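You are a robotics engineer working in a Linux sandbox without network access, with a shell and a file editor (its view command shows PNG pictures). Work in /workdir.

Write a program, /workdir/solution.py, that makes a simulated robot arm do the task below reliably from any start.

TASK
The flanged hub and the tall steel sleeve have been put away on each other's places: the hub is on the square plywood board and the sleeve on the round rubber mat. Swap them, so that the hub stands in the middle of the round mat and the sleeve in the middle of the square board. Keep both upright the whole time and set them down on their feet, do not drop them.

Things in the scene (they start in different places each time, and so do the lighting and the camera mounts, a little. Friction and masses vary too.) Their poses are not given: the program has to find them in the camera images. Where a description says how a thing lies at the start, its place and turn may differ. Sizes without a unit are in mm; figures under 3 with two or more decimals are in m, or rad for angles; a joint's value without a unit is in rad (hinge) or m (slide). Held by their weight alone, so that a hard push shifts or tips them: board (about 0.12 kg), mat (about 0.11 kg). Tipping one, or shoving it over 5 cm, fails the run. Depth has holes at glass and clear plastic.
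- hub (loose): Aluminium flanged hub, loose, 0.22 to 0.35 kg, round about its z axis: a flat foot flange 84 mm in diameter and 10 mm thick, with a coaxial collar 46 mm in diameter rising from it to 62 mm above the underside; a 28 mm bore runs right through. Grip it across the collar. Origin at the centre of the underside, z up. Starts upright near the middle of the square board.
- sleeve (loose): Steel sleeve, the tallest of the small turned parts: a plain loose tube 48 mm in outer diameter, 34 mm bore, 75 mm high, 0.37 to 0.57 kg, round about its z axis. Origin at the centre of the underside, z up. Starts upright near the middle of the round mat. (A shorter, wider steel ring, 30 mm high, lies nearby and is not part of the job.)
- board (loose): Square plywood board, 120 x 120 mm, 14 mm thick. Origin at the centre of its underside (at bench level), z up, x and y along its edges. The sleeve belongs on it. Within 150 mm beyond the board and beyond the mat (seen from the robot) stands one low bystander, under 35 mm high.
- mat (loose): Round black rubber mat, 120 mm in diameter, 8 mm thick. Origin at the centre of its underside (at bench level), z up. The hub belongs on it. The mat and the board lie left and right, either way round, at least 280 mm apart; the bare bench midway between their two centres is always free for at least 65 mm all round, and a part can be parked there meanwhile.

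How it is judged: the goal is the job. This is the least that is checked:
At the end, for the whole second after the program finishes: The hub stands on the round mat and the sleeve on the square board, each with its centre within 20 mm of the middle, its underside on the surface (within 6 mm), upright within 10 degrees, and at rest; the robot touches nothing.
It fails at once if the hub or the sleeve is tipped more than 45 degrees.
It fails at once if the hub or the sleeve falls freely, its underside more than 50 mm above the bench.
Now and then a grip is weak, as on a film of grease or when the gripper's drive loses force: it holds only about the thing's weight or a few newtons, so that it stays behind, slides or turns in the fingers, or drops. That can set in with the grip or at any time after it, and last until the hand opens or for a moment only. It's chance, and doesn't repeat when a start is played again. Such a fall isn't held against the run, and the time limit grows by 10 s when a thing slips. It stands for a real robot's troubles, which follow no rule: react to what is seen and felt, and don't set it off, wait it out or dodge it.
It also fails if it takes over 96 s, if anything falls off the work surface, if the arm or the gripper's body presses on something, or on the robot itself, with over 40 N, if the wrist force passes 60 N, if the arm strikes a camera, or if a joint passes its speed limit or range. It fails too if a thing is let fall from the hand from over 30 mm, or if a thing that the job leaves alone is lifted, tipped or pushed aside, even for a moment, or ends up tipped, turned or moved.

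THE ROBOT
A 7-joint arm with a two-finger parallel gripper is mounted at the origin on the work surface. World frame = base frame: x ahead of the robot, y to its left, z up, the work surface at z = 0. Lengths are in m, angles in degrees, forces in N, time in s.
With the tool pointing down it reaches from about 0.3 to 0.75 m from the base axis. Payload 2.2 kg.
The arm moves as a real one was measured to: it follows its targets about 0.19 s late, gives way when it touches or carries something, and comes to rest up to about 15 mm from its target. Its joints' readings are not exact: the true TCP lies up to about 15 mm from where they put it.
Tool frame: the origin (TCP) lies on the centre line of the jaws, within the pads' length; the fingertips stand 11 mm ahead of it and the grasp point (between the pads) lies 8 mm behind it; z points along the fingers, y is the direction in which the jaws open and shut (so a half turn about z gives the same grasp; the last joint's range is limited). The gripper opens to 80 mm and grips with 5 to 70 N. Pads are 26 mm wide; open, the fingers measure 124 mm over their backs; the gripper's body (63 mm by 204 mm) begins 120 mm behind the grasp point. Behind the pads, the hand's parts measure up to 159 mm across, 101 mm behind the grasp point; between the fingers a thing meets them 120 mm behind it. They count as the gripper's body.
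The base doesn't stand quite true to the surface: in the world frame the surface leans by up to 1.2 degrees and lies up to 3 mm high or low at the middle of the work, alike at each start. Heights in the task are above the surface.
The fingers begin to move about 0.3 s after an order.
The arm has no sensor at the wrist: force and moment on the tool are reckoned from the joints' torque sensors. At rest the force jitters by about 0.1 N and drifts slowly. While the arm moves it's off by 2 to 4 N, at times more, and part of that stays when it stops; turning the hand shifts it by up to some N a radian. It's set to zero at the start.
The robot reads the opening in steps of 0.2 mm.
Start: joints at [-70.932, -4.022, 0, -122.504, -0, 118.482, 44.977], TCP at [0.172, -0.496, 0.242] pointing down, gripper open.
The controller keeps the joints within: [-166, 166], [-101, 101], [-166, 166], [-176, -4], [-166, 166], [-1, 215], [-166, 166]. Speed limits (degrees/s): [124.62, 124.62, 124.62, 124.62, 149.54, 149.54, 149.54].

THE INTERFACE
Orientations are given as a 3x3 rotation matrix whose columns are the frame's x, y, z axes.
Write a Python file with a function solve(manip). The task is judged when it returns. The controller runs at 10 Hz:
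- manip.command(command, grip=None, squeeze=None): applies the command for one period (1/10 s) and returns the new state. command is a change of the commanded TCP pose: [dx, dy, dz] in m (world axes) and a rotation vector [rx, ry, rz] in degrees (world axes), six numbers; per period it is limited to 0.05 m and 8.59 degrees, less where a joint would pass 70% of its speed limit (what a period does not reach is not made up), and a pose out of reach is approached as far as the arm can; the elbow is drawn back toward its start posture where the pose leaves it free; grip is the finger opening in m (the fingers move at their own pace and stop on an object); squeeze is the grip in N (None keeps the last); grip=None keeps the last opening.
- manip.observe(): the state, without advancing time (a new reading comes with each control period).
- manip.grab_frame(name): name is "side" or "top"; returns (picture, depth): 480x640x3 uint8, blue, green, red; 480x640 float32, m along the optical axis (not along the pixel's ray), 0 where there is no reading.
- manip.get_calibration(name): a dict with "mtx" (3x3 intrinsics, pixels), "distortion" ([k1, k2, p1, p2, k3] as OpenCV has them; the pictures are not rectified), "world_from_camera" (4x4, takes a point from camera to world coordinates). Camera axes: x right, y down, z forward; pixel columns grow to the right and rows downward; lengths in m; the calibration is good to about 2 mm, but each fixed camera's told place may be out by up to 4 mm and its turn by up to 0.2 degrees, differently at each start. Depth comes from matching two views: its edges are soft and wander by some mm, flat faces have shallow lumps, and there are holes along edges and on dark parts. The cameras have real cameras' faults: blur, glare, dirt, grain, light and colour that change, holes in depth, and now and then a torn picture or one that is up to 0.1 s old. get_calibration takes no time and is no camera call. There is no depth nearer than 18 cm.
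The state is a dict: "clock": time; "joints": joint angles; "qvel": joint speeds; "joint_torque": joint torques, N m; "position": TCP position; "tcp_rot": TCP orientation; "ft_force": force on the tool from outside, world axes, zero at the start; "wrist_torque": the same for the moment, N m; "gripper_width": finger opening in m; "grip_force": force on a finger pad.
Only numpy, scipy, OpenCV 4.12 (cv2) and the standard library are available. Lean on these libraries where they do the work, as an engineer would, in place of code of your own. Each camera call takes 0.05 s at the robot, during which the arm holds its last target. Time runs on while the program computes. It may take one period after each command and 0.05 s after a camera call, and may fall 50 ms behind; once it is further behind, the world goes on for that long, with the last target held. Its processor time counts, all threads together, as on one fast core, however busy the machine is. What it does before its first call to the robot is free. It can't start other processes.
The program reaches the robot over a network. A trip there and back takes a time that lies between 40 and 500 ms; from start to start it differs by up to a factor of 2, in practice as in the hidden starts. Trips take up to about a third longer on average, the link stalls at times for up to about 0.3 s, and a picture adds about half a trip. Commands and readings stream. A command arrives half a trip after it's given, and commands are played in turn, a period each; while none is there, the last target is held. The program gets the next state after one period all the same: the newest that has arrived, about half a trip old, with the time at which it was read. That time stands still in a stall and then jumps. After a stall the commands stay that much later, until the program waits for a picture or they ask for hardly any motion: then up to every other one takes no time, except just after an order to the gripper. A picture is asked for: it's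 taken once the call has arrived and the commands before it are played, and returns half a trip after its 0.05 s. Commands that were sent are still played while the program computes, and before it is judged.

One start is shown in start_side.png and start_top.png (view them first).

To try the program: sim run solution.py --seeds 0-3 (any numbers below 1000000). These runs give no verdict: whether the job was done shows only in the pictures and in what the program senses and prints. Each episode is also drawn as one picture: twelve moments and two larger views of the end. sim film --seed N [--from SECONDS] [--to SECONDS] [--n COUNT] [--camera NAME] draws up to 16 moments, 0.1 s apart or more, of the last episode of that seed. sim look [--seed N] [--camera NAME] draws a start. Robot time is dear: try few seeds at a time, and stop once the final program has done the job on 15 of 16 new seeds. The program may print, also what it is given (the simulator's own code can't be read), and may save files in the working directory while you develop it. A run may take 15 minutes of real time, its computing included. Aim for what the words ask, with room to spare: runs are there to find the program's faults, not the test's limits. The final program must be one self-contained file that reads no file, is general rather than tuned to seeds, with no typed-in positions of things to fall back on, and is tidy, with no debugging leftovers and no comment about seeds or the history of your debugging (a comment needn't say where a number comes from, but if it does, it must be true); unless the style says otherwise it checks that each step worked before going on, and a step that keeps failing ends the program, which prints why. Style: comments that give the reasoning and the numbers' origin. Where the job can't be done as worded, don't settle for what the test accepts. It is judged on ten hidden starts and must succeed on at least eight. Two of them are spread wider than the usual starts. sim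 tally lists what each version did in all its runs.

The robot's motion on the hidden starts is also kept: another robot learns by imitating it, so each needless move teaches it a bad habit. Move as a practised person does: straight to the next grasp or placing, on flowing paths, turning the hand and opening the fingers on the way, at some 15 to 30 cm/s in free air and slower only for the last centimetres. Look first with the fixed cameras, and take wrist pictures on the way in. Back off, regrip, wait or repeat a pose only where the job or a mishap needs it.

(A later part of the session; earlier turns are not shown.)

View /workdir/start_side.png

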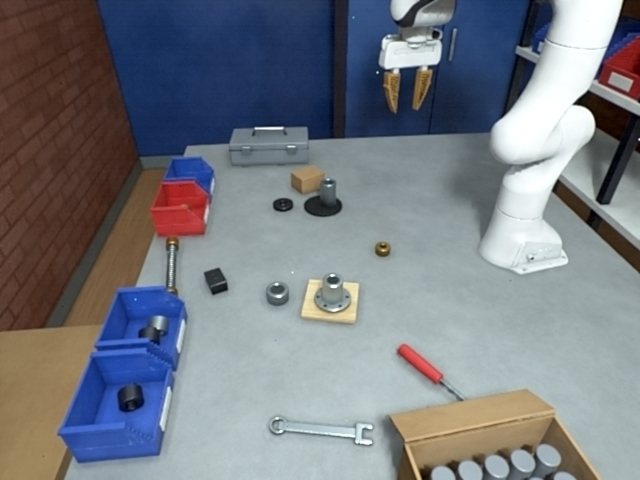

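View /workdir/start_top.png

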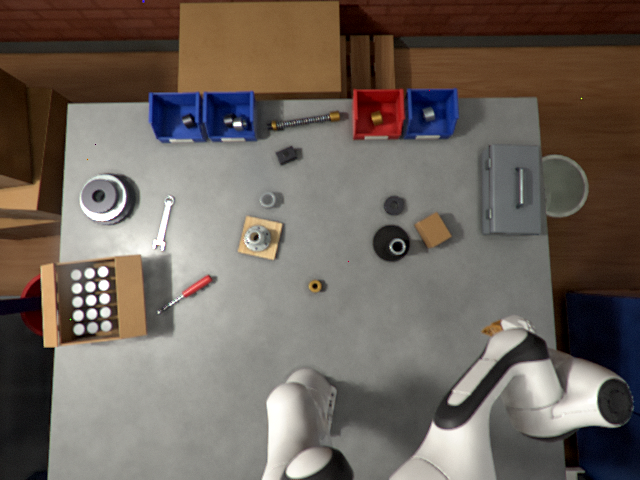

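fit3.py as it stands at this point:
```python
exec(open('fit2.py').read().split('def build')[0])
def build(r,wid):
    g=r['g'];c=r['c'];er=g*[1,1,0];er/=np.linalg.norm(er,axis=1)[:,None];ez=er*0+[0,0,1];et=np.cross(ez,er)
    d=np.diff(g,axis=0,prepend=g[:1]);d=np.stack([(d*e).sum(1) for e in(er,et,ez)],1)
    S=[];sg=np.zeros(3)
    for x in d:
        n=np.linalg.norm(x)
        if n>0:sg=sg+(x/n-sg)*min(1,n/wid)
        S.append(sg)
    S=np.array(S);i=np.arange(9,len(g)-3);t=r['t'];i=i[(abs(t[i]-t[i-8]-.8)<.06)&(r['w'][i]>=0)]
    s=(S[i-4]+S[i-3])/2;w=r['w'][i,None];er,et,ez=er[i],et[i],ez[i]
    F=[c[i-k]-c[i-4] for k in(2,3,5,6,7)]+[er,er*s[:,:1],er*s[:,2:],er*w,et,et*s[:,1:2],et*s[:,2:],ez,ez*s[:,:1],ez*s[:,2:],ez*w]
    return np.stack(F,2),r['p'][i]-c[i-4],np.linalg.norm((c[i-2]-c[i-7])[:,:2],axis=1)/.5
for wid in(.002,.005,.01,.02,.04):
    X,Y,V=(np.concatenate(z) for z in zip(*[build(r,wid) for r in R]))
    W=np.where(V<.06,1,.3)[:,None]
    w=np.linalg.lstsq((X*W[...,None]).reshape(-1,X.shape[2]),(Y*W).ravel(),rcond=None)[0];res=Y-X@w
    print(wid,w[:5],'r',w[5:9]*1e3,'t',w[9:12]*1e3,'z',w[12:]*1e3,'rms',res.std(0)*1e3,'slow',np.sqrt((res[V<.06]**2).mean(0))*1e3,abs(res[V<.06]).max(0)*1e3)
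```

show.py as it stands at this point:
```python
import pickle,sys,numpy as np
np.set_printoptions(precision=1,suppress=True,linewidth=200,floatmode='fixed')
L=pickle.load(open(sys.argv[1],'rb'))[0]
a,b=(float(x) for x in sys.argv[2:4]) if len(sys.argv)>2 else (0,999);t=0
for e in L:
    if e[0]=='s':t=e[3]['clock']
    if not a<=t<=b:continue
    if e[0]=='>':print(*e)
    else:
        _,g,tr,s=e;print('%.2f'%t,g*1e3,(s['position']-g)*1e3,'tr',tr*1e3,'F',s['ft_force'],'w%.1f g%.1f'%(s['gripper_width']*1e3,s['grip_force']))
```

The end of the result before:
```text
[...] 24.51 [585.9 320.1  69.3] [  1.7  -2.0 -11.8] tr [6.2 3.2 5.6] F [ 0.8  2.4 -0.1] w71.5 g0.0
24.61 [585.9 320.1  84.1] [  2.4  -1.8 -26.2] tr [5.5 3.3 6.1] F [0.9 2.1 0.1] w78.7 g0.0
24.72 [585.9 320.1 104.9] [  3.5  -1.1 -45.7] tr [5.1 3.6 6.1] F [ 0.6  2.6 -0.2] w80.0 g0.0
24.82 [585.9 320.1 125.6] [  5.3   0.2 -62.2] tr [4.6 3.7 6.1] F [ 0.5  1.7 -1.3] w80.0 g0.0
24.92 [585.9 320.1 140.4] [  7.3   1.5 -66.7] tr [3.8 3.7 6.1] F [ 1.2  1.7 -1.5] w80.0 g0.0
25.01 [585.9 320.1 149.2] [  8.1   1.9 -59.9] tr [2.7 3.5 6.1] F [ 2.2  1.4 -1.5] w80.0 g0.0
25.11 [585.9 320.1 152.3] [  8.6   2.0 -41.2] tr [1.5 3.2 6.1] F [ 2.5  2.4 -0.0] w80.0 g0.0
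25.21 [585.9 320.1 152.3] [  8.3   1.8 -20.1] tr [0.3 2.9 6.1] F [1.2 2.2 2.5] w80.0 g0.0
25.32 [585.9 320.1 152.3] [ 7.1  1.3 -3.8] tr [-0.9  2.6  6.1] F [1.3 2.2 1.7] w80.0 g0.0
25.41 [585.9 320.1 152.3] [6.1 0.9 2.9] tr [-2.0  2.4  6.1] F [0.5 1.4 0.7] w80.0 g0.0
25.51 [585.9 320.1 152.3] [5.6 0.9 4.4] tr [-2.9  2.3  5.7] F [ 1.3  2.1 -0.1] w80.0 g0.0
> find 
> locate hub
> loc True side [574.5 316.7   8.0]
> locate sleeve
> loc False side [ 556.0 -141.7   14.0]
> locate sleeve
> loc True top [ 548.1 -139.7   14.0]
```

```bash
cd /workdir; python3 fit3.py; python3 show.py logs/2_7861.pkl 10.5 24 | cut -c1-130
```

View /workdir/pics/film_14_0.png

```text
0.002 [ 0.35 -0.18  0.14  0.43 -0.23] r [-3.83 -2.56  2.84 -0.22] t [-1.84  2.54 -0.71] z [-3.42  2.2  -3.11 -1.01] rms [4.99 7.05 4.45] slow [3.31 2.09 5.06] [11.12  9.67 28.34]
0.005 [ 0.35 -0.22  0.12  0.38 -0.21] r [-3.78 -2.54  2.94 -0.18] t [-1.91  2.92 -0.81] z [-3.45  2.23 -3.24 -1.06] rms [4.98 7.   4.41] slow [3.31 2.06 5.04] [11.34  9.28 28.34]
0.01 [ 0.35 -0.26  0.14  0.34 -0.2 ] r [-3.68 -2.82  3.1  -0.16] t [-1.95  2.54 -0.93] z [-3.5   2.17 -3.51 -1.1 ] rms [4.95 6.98 4.39] slow [3.3  2.03 5.03] [10.51  8.8  28.39]
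0.02 [ 0.31 -0.2   0.25  0.26 -0.21] r [-2.97 -4.1   4.23 -0.19] t [-2.1   1.44 -1.27] z [-4.14  2.37 -5.25 -1.16] rms [4.71 6.84 4.27] slow [3.08 1.9  4.88] [ 8.44  7.11 27.5 ]
0.04 [ 0.27 -0.16  0.35  0.23 -0.24] r [-2.02 -5.06  6.01 -0.25] t [-2.47  1.54 -1.89] z [-4.89  2.51 -7.36 -1.13] rms [4.57 6.87 4.29] slow [3.07 1.85 4.85] [ 8.18  6.99 26.16]
10.52 [466.3 162.3 120.8] [-0.9 -1.8  0.2] tr [2.4 2.9 1.1] F [-0.6  0.9 -0.8] w80.0 g0.0
> sight hub
> hand_error 
> err [-3.7  1.5 -4.5]
> locate hub
> loc True side [468.2 165.4  14.0]
10.93 [467.2 162.6 118.4] [-0.6 -2.6  1.4] tr [3.4 3.2 0.3] F [-0.7  0.7 -0.1] w80.0 g0.0
11.03 [469.6 163.2 111.7] [-3.1 -3.1  8.1] tr [ 4.9  3.7 -1.1] F [-0.6  0.7 -0.1] w80.0 g0.0
11.12 [471.4 163.7 103.6] [-4.9 -3.5 16.0] tr [ 5.2  4.2 -1.4] F [-0.7  0.5 -0.1] w80.0 g0.0
11.23 [471.9 163.9  95.4] [-5.3 -3.5 23.0] tr [ 5.0  4.4 -1.3] F [-1.0  0.5 -0.2] w80.0 g0.0
11.33 [471.9 163.9  87.1] [-5.2 -3.1 27.8] tr [ 4.9  4.7 -1.2] F [-1.8  0.2 -0.6] w80.0 g0.0
11.43 [471.9 163.9  78.9] [-5.2 -2.3 29.7] tr [ 5.1  5.0 -1.0] F [-1.1  0.9 -1.0] w80.0 g0.0
11.53 [471.9 163.9  70.6] [-4.5 -1.2 29.8] tr [ 5.6  5.3 -0.9] F [-1.2  1.0 -0.2] w80.0 g0.0
11.63 [471.9 163.9  63.5] [-4.2 -0.2 27.9] tr [ 6.3  5.5 -0.9] F [-1.5  0.9 -0.2] w80.0 g0.0
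11.73 [471.9 163.9  60.9] [-3.7  0.9 21.8] tr [ 6.9  5.5 -0.9] F [ 0.1  0.4 -0.6] w80.0 g0.0
11.83 [471.9 163.9  60.9] [-3.2  1.6 13.6] tr [ 7.5  5.3 -0.9] F [ 0.1  0.6 -1.4] w80.0 g0.0
11.93 [471.9 163.9  60.9] [-2.8  2.0  6.8] tr [ 7.9  5.1 -0.9] F [ 1.0  0.8 -1.2] w80.0 g0.0
12.03 [471.9 163.9  60.9] [-2.8  2.0  1.1] tr [ 8.4  4.8 -0.9] F [ 0.5 -0.4 -2.4] w80.0 g0.0
> gripped hub
12.12 [471.9 163.9  60.9] [-2.6  1.8 -1.7] tr [ 8.4  4.8 -0.9] F [ 0.7  0.1 -1.8] w78.9 g0.0
12.23 [471.9 163.9  60.9] [-1.7  1.7 -1.8] tr [ 8.4  4.8 -0.9] F [ 0.5  0.5 -1.6] w70.1 g0.0
12.32 [471.9 163.9  60.9] [-0.8  1.6 -1.3] tr [ 8.4  4.8 -0.9] F [ 0.0  0.9 -1.6] w61.8 g0.0
12.42 [471.9 163.9  60.9] [ 0.0  1.5 -0.9] tr [ 8.4  4.8 -0.9] F [-0.6  0.8 -1.4] w51.9 g0.0
12.52 [471.9 163.9  60.9] [ 0.6  1.6 -0.6] tr [ 8.4  4.8 -0.9] F [-1.4  0.3  0.1] w43.5 g49.8
> carry hub
12.62 [471.9 163.9  63.9] [ 0.6  1.6 -3.7] tr [7.1 4.2 3.7] F [-1.2  0.5  0.6] w43.5 g49.8
12.72 [471.9 163.9  72.8] [  0.9   1.7 -12.4] tr [3.4 2.7 7.5] F [-1.0  0.7 -0.7] w44.3 g10.3
12.81 [472.4 163.3  86.0] [  0.3   2.1 -25.6] tr [2.9 2.3 8.0] F [-0.7  1.1 -0.6] w44.7 g8.3
12.93 [478.3 157.9  92.5] [ -5.2   7.6 -31.8] tr [4.8 2.7 6.4] F [-0.6  0.6 -2.3] w44.7 g8.2
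13.03 [489.8 147.2  92.6] [-15.4  18.3 -28.7] tr [6.8 3.0 4.4] F [-0.3  0.1 -2.5] w44.5 g8.2
13.12 [504.9 132.6  92.3] [-29.8  32.0 -20.9] tr [6.7 2.6 4.3] F [-0.9  1.1 -1.8] w44.1 g8.2
13.23 [520.3 117.0  92.1] [-41.5  44.5  -8.0] tr [6.3 2.3 4.3] F [-1.9  0.8 -0.9] w42.8 g8.2
13.31 [535.0 100.7  91.8] [-50.7  56.6  -1.6] tr [5.7 2.2 4.9] F [-3.3  0.0 -1.0] w40.9 g8.2
13.43 [548.6  83.5  91.5] [-49.8  62.2   5.8] tr [5.6 2.0 5.3] F [-3.3  2.4 -0.2] w18.6 g0.0
13.52 [548.6  83.5  91.5] [-37.8  47.9   8.1] tr [4.9 2.0 1.9] F [-2.9  2.4  0.2] w3.6 g0.0
> rise 
13.63 [548.6  83.5  94.5] [-21.5  26.6   5.2] tr [3.5 1.8 2.0] F [-0.9 -1.5 -1.7] w0.4 g0.0
13.72 [548.6  83.5 103.4] [-8.9  9.8 -4.6] tr [0.7 1.4 3.1] F [ 1.0 -0.6 -1.5] w0.4 g0.0
13.82 [548.6  83.5 116.6] [  0.0  -2.3 -20.7] tr [0.3 1.4 2.4] F [ 0.8 -0.8 -1.2] w0.4 g0.0
13.93 [548.6  83.5 125.5] [  2.2  -5.3 -32.2] tr [0.2 1.4 2.2] F [-0.4  0.5 -0.9] w1.3 g0.0
14.03 [548.6  83.5 128.5] [  1.5  -4.7 -33.4] tr [-0.1  2.2  2.2] F [-1.2  2.0 -1.3] w9.7 g0.0
14.11 [548.6  83.5 128.5] [  1.7  -4.2 -28.8] tr [-0.3  2.9  2.2] F [-1.5  1.6 -1.2] w17.1 g0.0
14.22 [548.6  83.5 128.5] [  2.8  -3.9 -17.4] tr [-0.6  3.5  2.2] F [-1.6  1.5 -0.2] w28.7 g0.0
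14.33 [548.6  83.5 128.5] [ 3.3 -3.6 -7.8] tr [-1.0  4.1  2.2] F [-1.5  0.4 -0.3] w39.5 g0.0
14.43 [548.6  83.5 128.5] [ 3.1 -3.2 -3.4] tr [-1.5  4.6  2.2] F [-1.3 -0.1 -0.1] w48.5 g0.0
14.53 [548.6  83.5 128.5] [ 2.8 -2.5 -2.2] tr [-2.0  5.1  2.2] F [-0.8 -0.2 -0.4] w59.5 g0.0
> find 
> locate hub
> loc True side [475.9 164.5  14.0]
> reach hub
15.20 [546.8  85.6 128.3] [ 3.9 -2.7 -2.2] tr [-1.9  5.6  1.5] F [-1.1 -0.6 -1.0] w80.0 g0.0
15.29 [541.8  91.4 127.7] [ 9.0 -8.6 -1.6] tr [-1.2  5.9  0.5] F [-1.0 -0.3 -1.0] w80.0 g0.0
15.39 [533.2 101.2 126.8] [ 17.5 -18.2  -0.7] tr [-1.2  6.1  0.4] F [-1.1 -0.7 -1.1] w80.0 g0.0
15.50 [521.3 114.9 125.5] [ 28.7 -30.4   0.3] tr [-1.5  6.2  0.7] F [-1.2 -1.2 -0.7] w80.0 g0.0
15.59 [506.8 131.6 123.9] [ 40.7 -43.2   0.4] tr [-1.7  6.2  1.1] F [ 0.0 -1.8 -1.0] w80.0 g0.0
15.69 [494.9 145.3 122.5] [ 46.7 -49.0  -0.9] tr [-2.0  6.0  1.7] F [ 1.9 -0.3 -1.3] w80.0 g0.0
15.78 [486.4 155.1 121.6] [ 47.0 -48.6  -1.9] tr [-1.4  5.5  2.5] F [ 0.8  0.4 -2.1] w80.0 g0.0
15.89 [481.3 160.9 121.0] [ 36.2 -35.5  -3.0] tr [-0.9  5.0  3.5] F [-1.4  1.3 -1.2] w80.0 g0.0
15.97 [479.6 163.0 120.9] [ 26.0 -23.6  -3.1] tr [-0.5  4.6  4.5] F [-0.9  3.0 -1.5] w80.0 g0.0
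16.10 [479.6 163.0 120.9] [11.5 -7.7 -2.3] tr [-0.1  4.3  5.3] F [-1.3  2.3 -1.1] w80.0 g0.0
16.19 [479.6 163.0 120.9] [ 4.5 -1.4 -1.4] tr [0.2 4.0 5.8] F [-0.8  1.4 -1.5] w80.0 g0.0
16.30 [479.6 163.0 120.9] [ 0.5  0.8 -0.1] tr [0.4 3.7 6.0] F [-1.5  1.0 -0.7] w80.0 g0.0
16.40 [479.6 163.0 120.9] [-0.3  0.6  1.0] tr [0.4 3.6 6.0] F [-2.2  0.9 -0.5] w80.0 g0.0
> sight hub
> hand_error 
> err [-3.7  1.0 -5.9]
> locate hub
> loc True side [476.0 163.4  14.0]
16.78 [479.6 162.8 118.4] [-0.1  0.7  4.2] tr [1.3 3.8 5.1] F [-1.3  0.9 -0.8] w80.0 g0.0
16.88 [479.6 162.5 111.5] [-0.2  1.1 11.1] tr [3.2 4.4 3.1] F [-1.2  0.8 -0.8] w80.0 g0.0
16.99 [479.7 162.2 103.4] [-0.2  1.3 19.2] tr [3.9 4.5 2.2] F [-1.1  0.7 -0.6] w80.0 g0.0
17.08 [479.7 162.2  95.3] [-0.1  1.2 26.6] tr [4.1 4.5 1.8] F [-1.1  1.2  0.4] w80.0 g0.0
17.18 [479.7 162.2  87.2] [-0.0  0.9 32.1] tr [4.1 4.4 1.6] F [-1.5  1.0  0.3] w80.0 g0.0
17.28 [479.7 162.2  79.1] [-0.1  0.4 33.3] tr [4.1 4.4 1.6] F [-0.9  0.4 -0.4] w80.0 g0.0
17.38 [479.7 162.2  71.0] [-0.2  0.1 33.4] tr [4.1 4.4 1.6] F [-1.0 -0.7 -0.7] w80.0 g0.0
17.48 [479.7 162.2  64.1] [-0.4 -0.2 30.3] tr [4.2 4.4 1.7] F [-1.8 -2.3 -1.7] w80.0 g0.0
17.58 [479.7 162.2  61.6] [-0.3 -0.2 24.1] tr [4.2 4.4 1.7] F [-2.1 -1.6 -3.1] w80.0 g0.0
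17.67 [479.7 162.2  61.6] [-0.2 -0.2 17.3] tr [4.3 4.4 1.7] F [-2.8 -1.7 -3.1] w80.0 g0.0
17.78 [479.7 162.2  61.6] [-0.2 -0.2  8.7] tr [4.3 4.5 1.7] F [-2.7  0.6 -2.0] w80.0 g0.0
17.87 [479.7 162.2  61.6] [-0.3 -0.1  4.2] tr [4.3 4.5 1.7] F [-2.5  0.9 -2.4] w80.0 g0.0
> gripped hub
17.98 [479.7 162.2  61.6] [-0.5 -0.1  1.2] tr [4.3 4.5 1.7] F [-1.7  0.7 -1.8] w78.3 g0.0
18.09 [479.7 162.2  61.6] [-0.4 -0.0  1.0] tr [4.3 4.5 1.7] F [-1.5  0.8 -1.3] w69.2 g0.0
18.18 [479.7 162.2  61.6] [-0.3  0.0  1.1] tr [4.3 4.5 1.7] F [-1.3  0.8 -1.5] w60.1 g0.0
18.29 [479.7 162.2  61.6] [-0.2  0.1  1.1] tr [4.3 4.5 1.7] F [ 0.2  1.2 -2.4] w49.4 g1.0
18.38 [479.7 162.2  61.6] [0.2 0.2 1.1] tr [4.3 4.5 1.7] F [-1.4  0.4 -2.0] w41.6 g50.0
> carry hub
18.48 [479.7 162.2  64.5] [ 0.2  0.2 -1.8] tr [3.2 4.1 6.0] F [-1.6  0.1 -1.4] w41.4 g49.9
18.58 [479.7 162.2  73.1] [  0.2   0.2 -10.4] tr [-0.4  2.9  9.4] F [-1.5  0.0 -1.1] w41.4 g49.9
18.68 [480.1 161.8  86.0] [ -0.1   0.6 -23.3] tr [-0.9  2.7  9.8] F [-1.6  0.2 -1.1] w41.4 g49.9
18.78 [485.0 156.5  93.0] [ -4.9   6.0 -30.0] tr [0.7 3.2 8.5] F [-1.7  0.3 -5.3] w41.4 g49.8
18.89 [495.1 145.6  93.3] [-13.9  17.0 -27.4] tr [3.0 3.8 6.2] F [-0.0 -0.6 -5.9] w41.4 g49.8
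18.99 [508.7 130.6  93.1] [-27.0  31.2 -19.6] tr [3.1 3.6 6.1] F [-0.7 -0.5 -6.0] w41.4 g49.8
19.09 [522.7 114.3  92.8] [-38.5  44.5 -10.0] tr [2.9 3.5 6.1] F [-0.3 -0.1 -4.3] w41.4 g49.8
19.19 [536.0  97.4  92.5] [-44.8  54.6  -3.2] tr [2.3 3.8 6.1] F [-2.0  2.6 -4.8] w41.4 g49.8
19.28 [548.2  79.7  92.1] [-48.2  61.3   0.7] tr [2.7 3.4 6.7] F [-1.4  2.3 -4.9] w41.4 g49.8
19.39 [558.7  60.9  91.7] [-45.9  61.8   3.1] tr [3.0 3.0 6.9] F [-2.0  0.6 -5.1] w41.4 g49.8
19.49 [567.0  41.1  91.3] [-41.2  62.5   3.7] tr [3.2 2.7 6.7] F [-0.3  1.1 -4.1] w41.4 g49.8
19.57 [572.5  20.4  90.9] [-37.1  68.7   3.6] tr [3.2 2.4 6.5] F [ 1.1  1.9 -3.5] w41.4 g49.8
19.68 [574.4  -1.0  90.4] [-26.1  69.4   3.0] tr [3.2 2.1 6.4] F [-0.8  2.2 -2.7] w41.4 g49.8
19.77 [572.6 -22.4  90.0] [-14.9  73.1   2.4] tr [3.0 1.8 6.3] F [-0.2  1.5 -3.4] w41.4 g49.8
19.89 [567.5 -43.3  89.5] [-0.4 68.8  1.2] tr [2.9 1.6 6.4] F [-0.5  1.4 -4.1] w41.4 g49.8
19.98 [559.7 -63.3  89.0] [11.0 71.2  0.5] tr [2.8 1.5 6.6] F [-0.3  1.0 -3.1] w41.4 g49.8
20.08 [550.0 -82.5  88.6] [21.6 66.8 -0.4] tr [2.8 1.3 6.8] F [-0.2  3.3 -4.6] w41.4 g49.8
20.19 [ 538.8 -100.8   88.2] [31.0 61.6 -0.4] tr [2.8 1.2 7.2] F [-0.7  1.1 -2.6] w42.4 g27.8
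20.27 [ 526.7 -118.6   87.8] [40.1 61.6 -1.1] tr [2.9 1.0 7.5] F [ 0.1 -0.3 -5.0] w41.1 g50.0
20.38 [ 514.1 -135.7   87.4] [45.3 56.6 -3.3] tr [3.0 0.9 7.9] F [ 0.3 -1.3 -4.6] w41.1 g50.0
20.48 [ 503.8 -149.1   87.2] [45.4 50.9 -5.0] tr [3.1 0.7 8.6] F [ 2.3 -0.0 -5.2] w41.1 g50.0
20.58 [ 496.8 -158.0   87.0] [39.9 41.7 -5.5] tr [3.2 0.6 9.5] F [ 1.2  1.3 -4.2] w41.1 g50.0
20.68 [ 493.0 -162.9   85.4] [30.5 29.6 -3.3] tr [ 3.7  0.4 10.0] F [ 0.5  0.3 -5.5] w41.1 g50.0
20.78 [ 490.6 -165.9   81.2] [20.8 17.8  2.2] tr [ 4.8 -0.0  9.7] F [-1.2  0.9 -3.7] w41.1 g50.0
> lower 
20.89 [ 489.9 -166.8   75.5] [11.2  7.3  9.4] tr [ 6.0 -0.4  9.3] F [-1.9 -0.5 -3.8] w41.1 g50.0
20.98 [ 489.9 -166.9   69.6] [ 5.8  1.8 15.8] tr [ 6.6 -0.6  9.1] F [-2.0  0.2 -3.5] w41.1 g50.0
21.09 [ 489.9 -166.9   63.8] [ 2.6 -1.4 20.1] tr [ 6.9 -0.7  8.8] F [-0.7  0.1 -4.1] w41.1 g50.0
21.18 [ 489.9 -166.9   57.9] [ 1.1 -2.0 23.8] tr [ 6.8 -0.3  8.5] F [-1.6  0.7 -3.3] w41.1 g50.0
21.28 [ 489.9 -166.9   52.8] [-0.2 -2.0 25.4] tr [6.8 0.1 8.4] F [-1.4  1.7 -2.7] w41.1 g50.0
21.39 [ 489.9 -166.9   49.8] [-0.7 -1.8 23.2] tr [6.9 0.5 8.3] F [-1.4  1.0 -2.0] w41.1 g50.0
21.48 [ 489.9 -166.9   46.8] [-0.8 -1.5 20.8] tr [7.0 0.7 8.3] F [-1.3  2.2 -3.5] w41.1 g50.0
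21.59 [ 489.9 -166.9   43.8] [-1.0 -1.0 17.0] tr [7.1 1.0 8.3] F [-0.3  1.5 -5.1] w41.1 g50.0
21.68 [ 489.9 -166.9   40.8] [-1.0 -0.7 15.3] tr [7.3 1.1 8.3] F [-5.0  1.0  6.4] w41.1 g50.0
> release hub
21.77 [ 489.9 -166.9   56.1] [-1.1 -1.2 -0.0] tr [6.6 1.3 0.1] F [-2.3  2.9  1.3] w41.1 g50.0
21.89 [ 489.9 -166.9   56.1] [-1.1 -1.0 -0.1] tr [6.6 1.3 0.1] F [-3.7  2.3  3.3] w41.1 g50.0
21.99 [ 489.9 -166.9   56.1] [-1.2 -1.0 -0.2] tr [6.6 1.3 0.1] F [-4.0  2.3  4.6] w41.1 g50.0
22.08 [ 489.9 -166.9   56.1] [-1.1 -1.0 -0.1] tr [6.6 1.3 0.1] F [-3.9  2.3  3.0] w41.1 g50.0
22.15 [ 489.9 -166.9   56.1] [-1.2 -1.0 -0.1] tr [6.6 1.3 0.1] F [-4.3  2.3  3.0] w41.1 g50.0
22.15 [ 489.9 -166.9   56.1] [-1.2 -1.0 -0.1] tr [6.6 1.3 0.1] F [-4.3  2.3  3.0] w41.1 g50.0
22.38 [ 489.9 -166.9   56.1] [ 0.2 -0.5 -0.1] tr [6.6 1.3 0.1] F [-0.3  2.3 -1.5] w59.3 g0.0
> reach sleeve
22.48 [ 489.9 -166.9   58.9] [ 1.2  0.1 -2.7] tr [4.9 2.0 1.8] F [-0.4  2.2 -1.3] w69.2 g0.0
22.58 [ 489.9 -166.9   67.2] [  1.5   0.5 -10.9] tr [1.3 3.1 5.3] F [-0.3  2.1 -1.5] w78.1 g0.0
22.68 [ 489.9 -166.9   80.9] [  1.6   0.7 -24.7] tr [0.3 3.3 6.1] F [-0.4  1.8 -1.6] w79.8 g0.0
22.78 [ 489.8 -165.3   99.3] [  1.7  -0.8 -43.1] tr [0.0 3.2 6.1] F [-0.1  1.9 -1.8] w80.0 g0.0
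22.88 [ 489.3 -156.3  112.3] [  2.2  -9.8 -56.1] tr [-0.2  3.1  5.8] F [-0.4  2.3 -1.5] w80.0 g0.0
22.99 [ 488.3 -139.0  117.2] [  3.5 -27.2 -60.2] tr [0.9 2.6 4.4] F [-0.3  1.6 -2.0] w80.0 g0.0
23.09 [ 487.0 -115.4  117.3] [  7.2 -51.3 -55.1] tr [1.5 2.4 3.5] F [ 0.1 -0.1 -1.8] w80.0 g0.0
23.18 [485.6 -88.6 117.3] [  9.4 -77.6 -45.4] tr [0.9 2.5 3.4] F [-1.2  1.1 -3.4] w80.0 g0.0
23.28 [484.1 -62.3 117.3] [  10.4 -101.5  -30.0] tr [1.3 2.4 3.4] F [-1.9  0.4 -2.1] w80.0 g0.0
23.38 [482.9 -40.7 117.3] [  12.2 -116.7  -13.3] tr [1.6 2.3 3.3] F [-1.5 -0.4 -0.6] w80.0 g0.0
23.48 [482.1 -24.6 116.3] [  14.7 -120.1   -0.7] tr [2.0 2.3 3.4] F [-0.6  0.2  1.1] w80.0 g0.0
23.57 [481.5 -14.8 112.3] [  15.6 -111.3    7.0] tr [3.3 2.2 2.3] F [ 0.1 -2.3 -0.2] w80.0 g0.0
23.68 [481.2  -8.9 106.1] [ 13.7 -87.6  11.7] tr [4.4 2.1 1.1] F [-2.8 -0.7  0.6] w80.0 g0.0
23.78 [481.0  -5.5  98.2] [ 11.1 -61.7  17.4] tr [5.2 2.0 0.4] F [-0.5  0.4 -1.2] w80.0 g0.0
23.88 [481.0  -4.3  89.7] [  8.7 -37.5  24.9] tr [5.7 1.9 0.3] F [-0.7  1.0 -1.7] w80.0 g0.0
23.98 [480.9  -4.3  81.1] [  6.7 -20.1  33.1] tr [5.8 1.9 0.6] F [-1.7  1.8 -2.3] w80.0 g0.0
```

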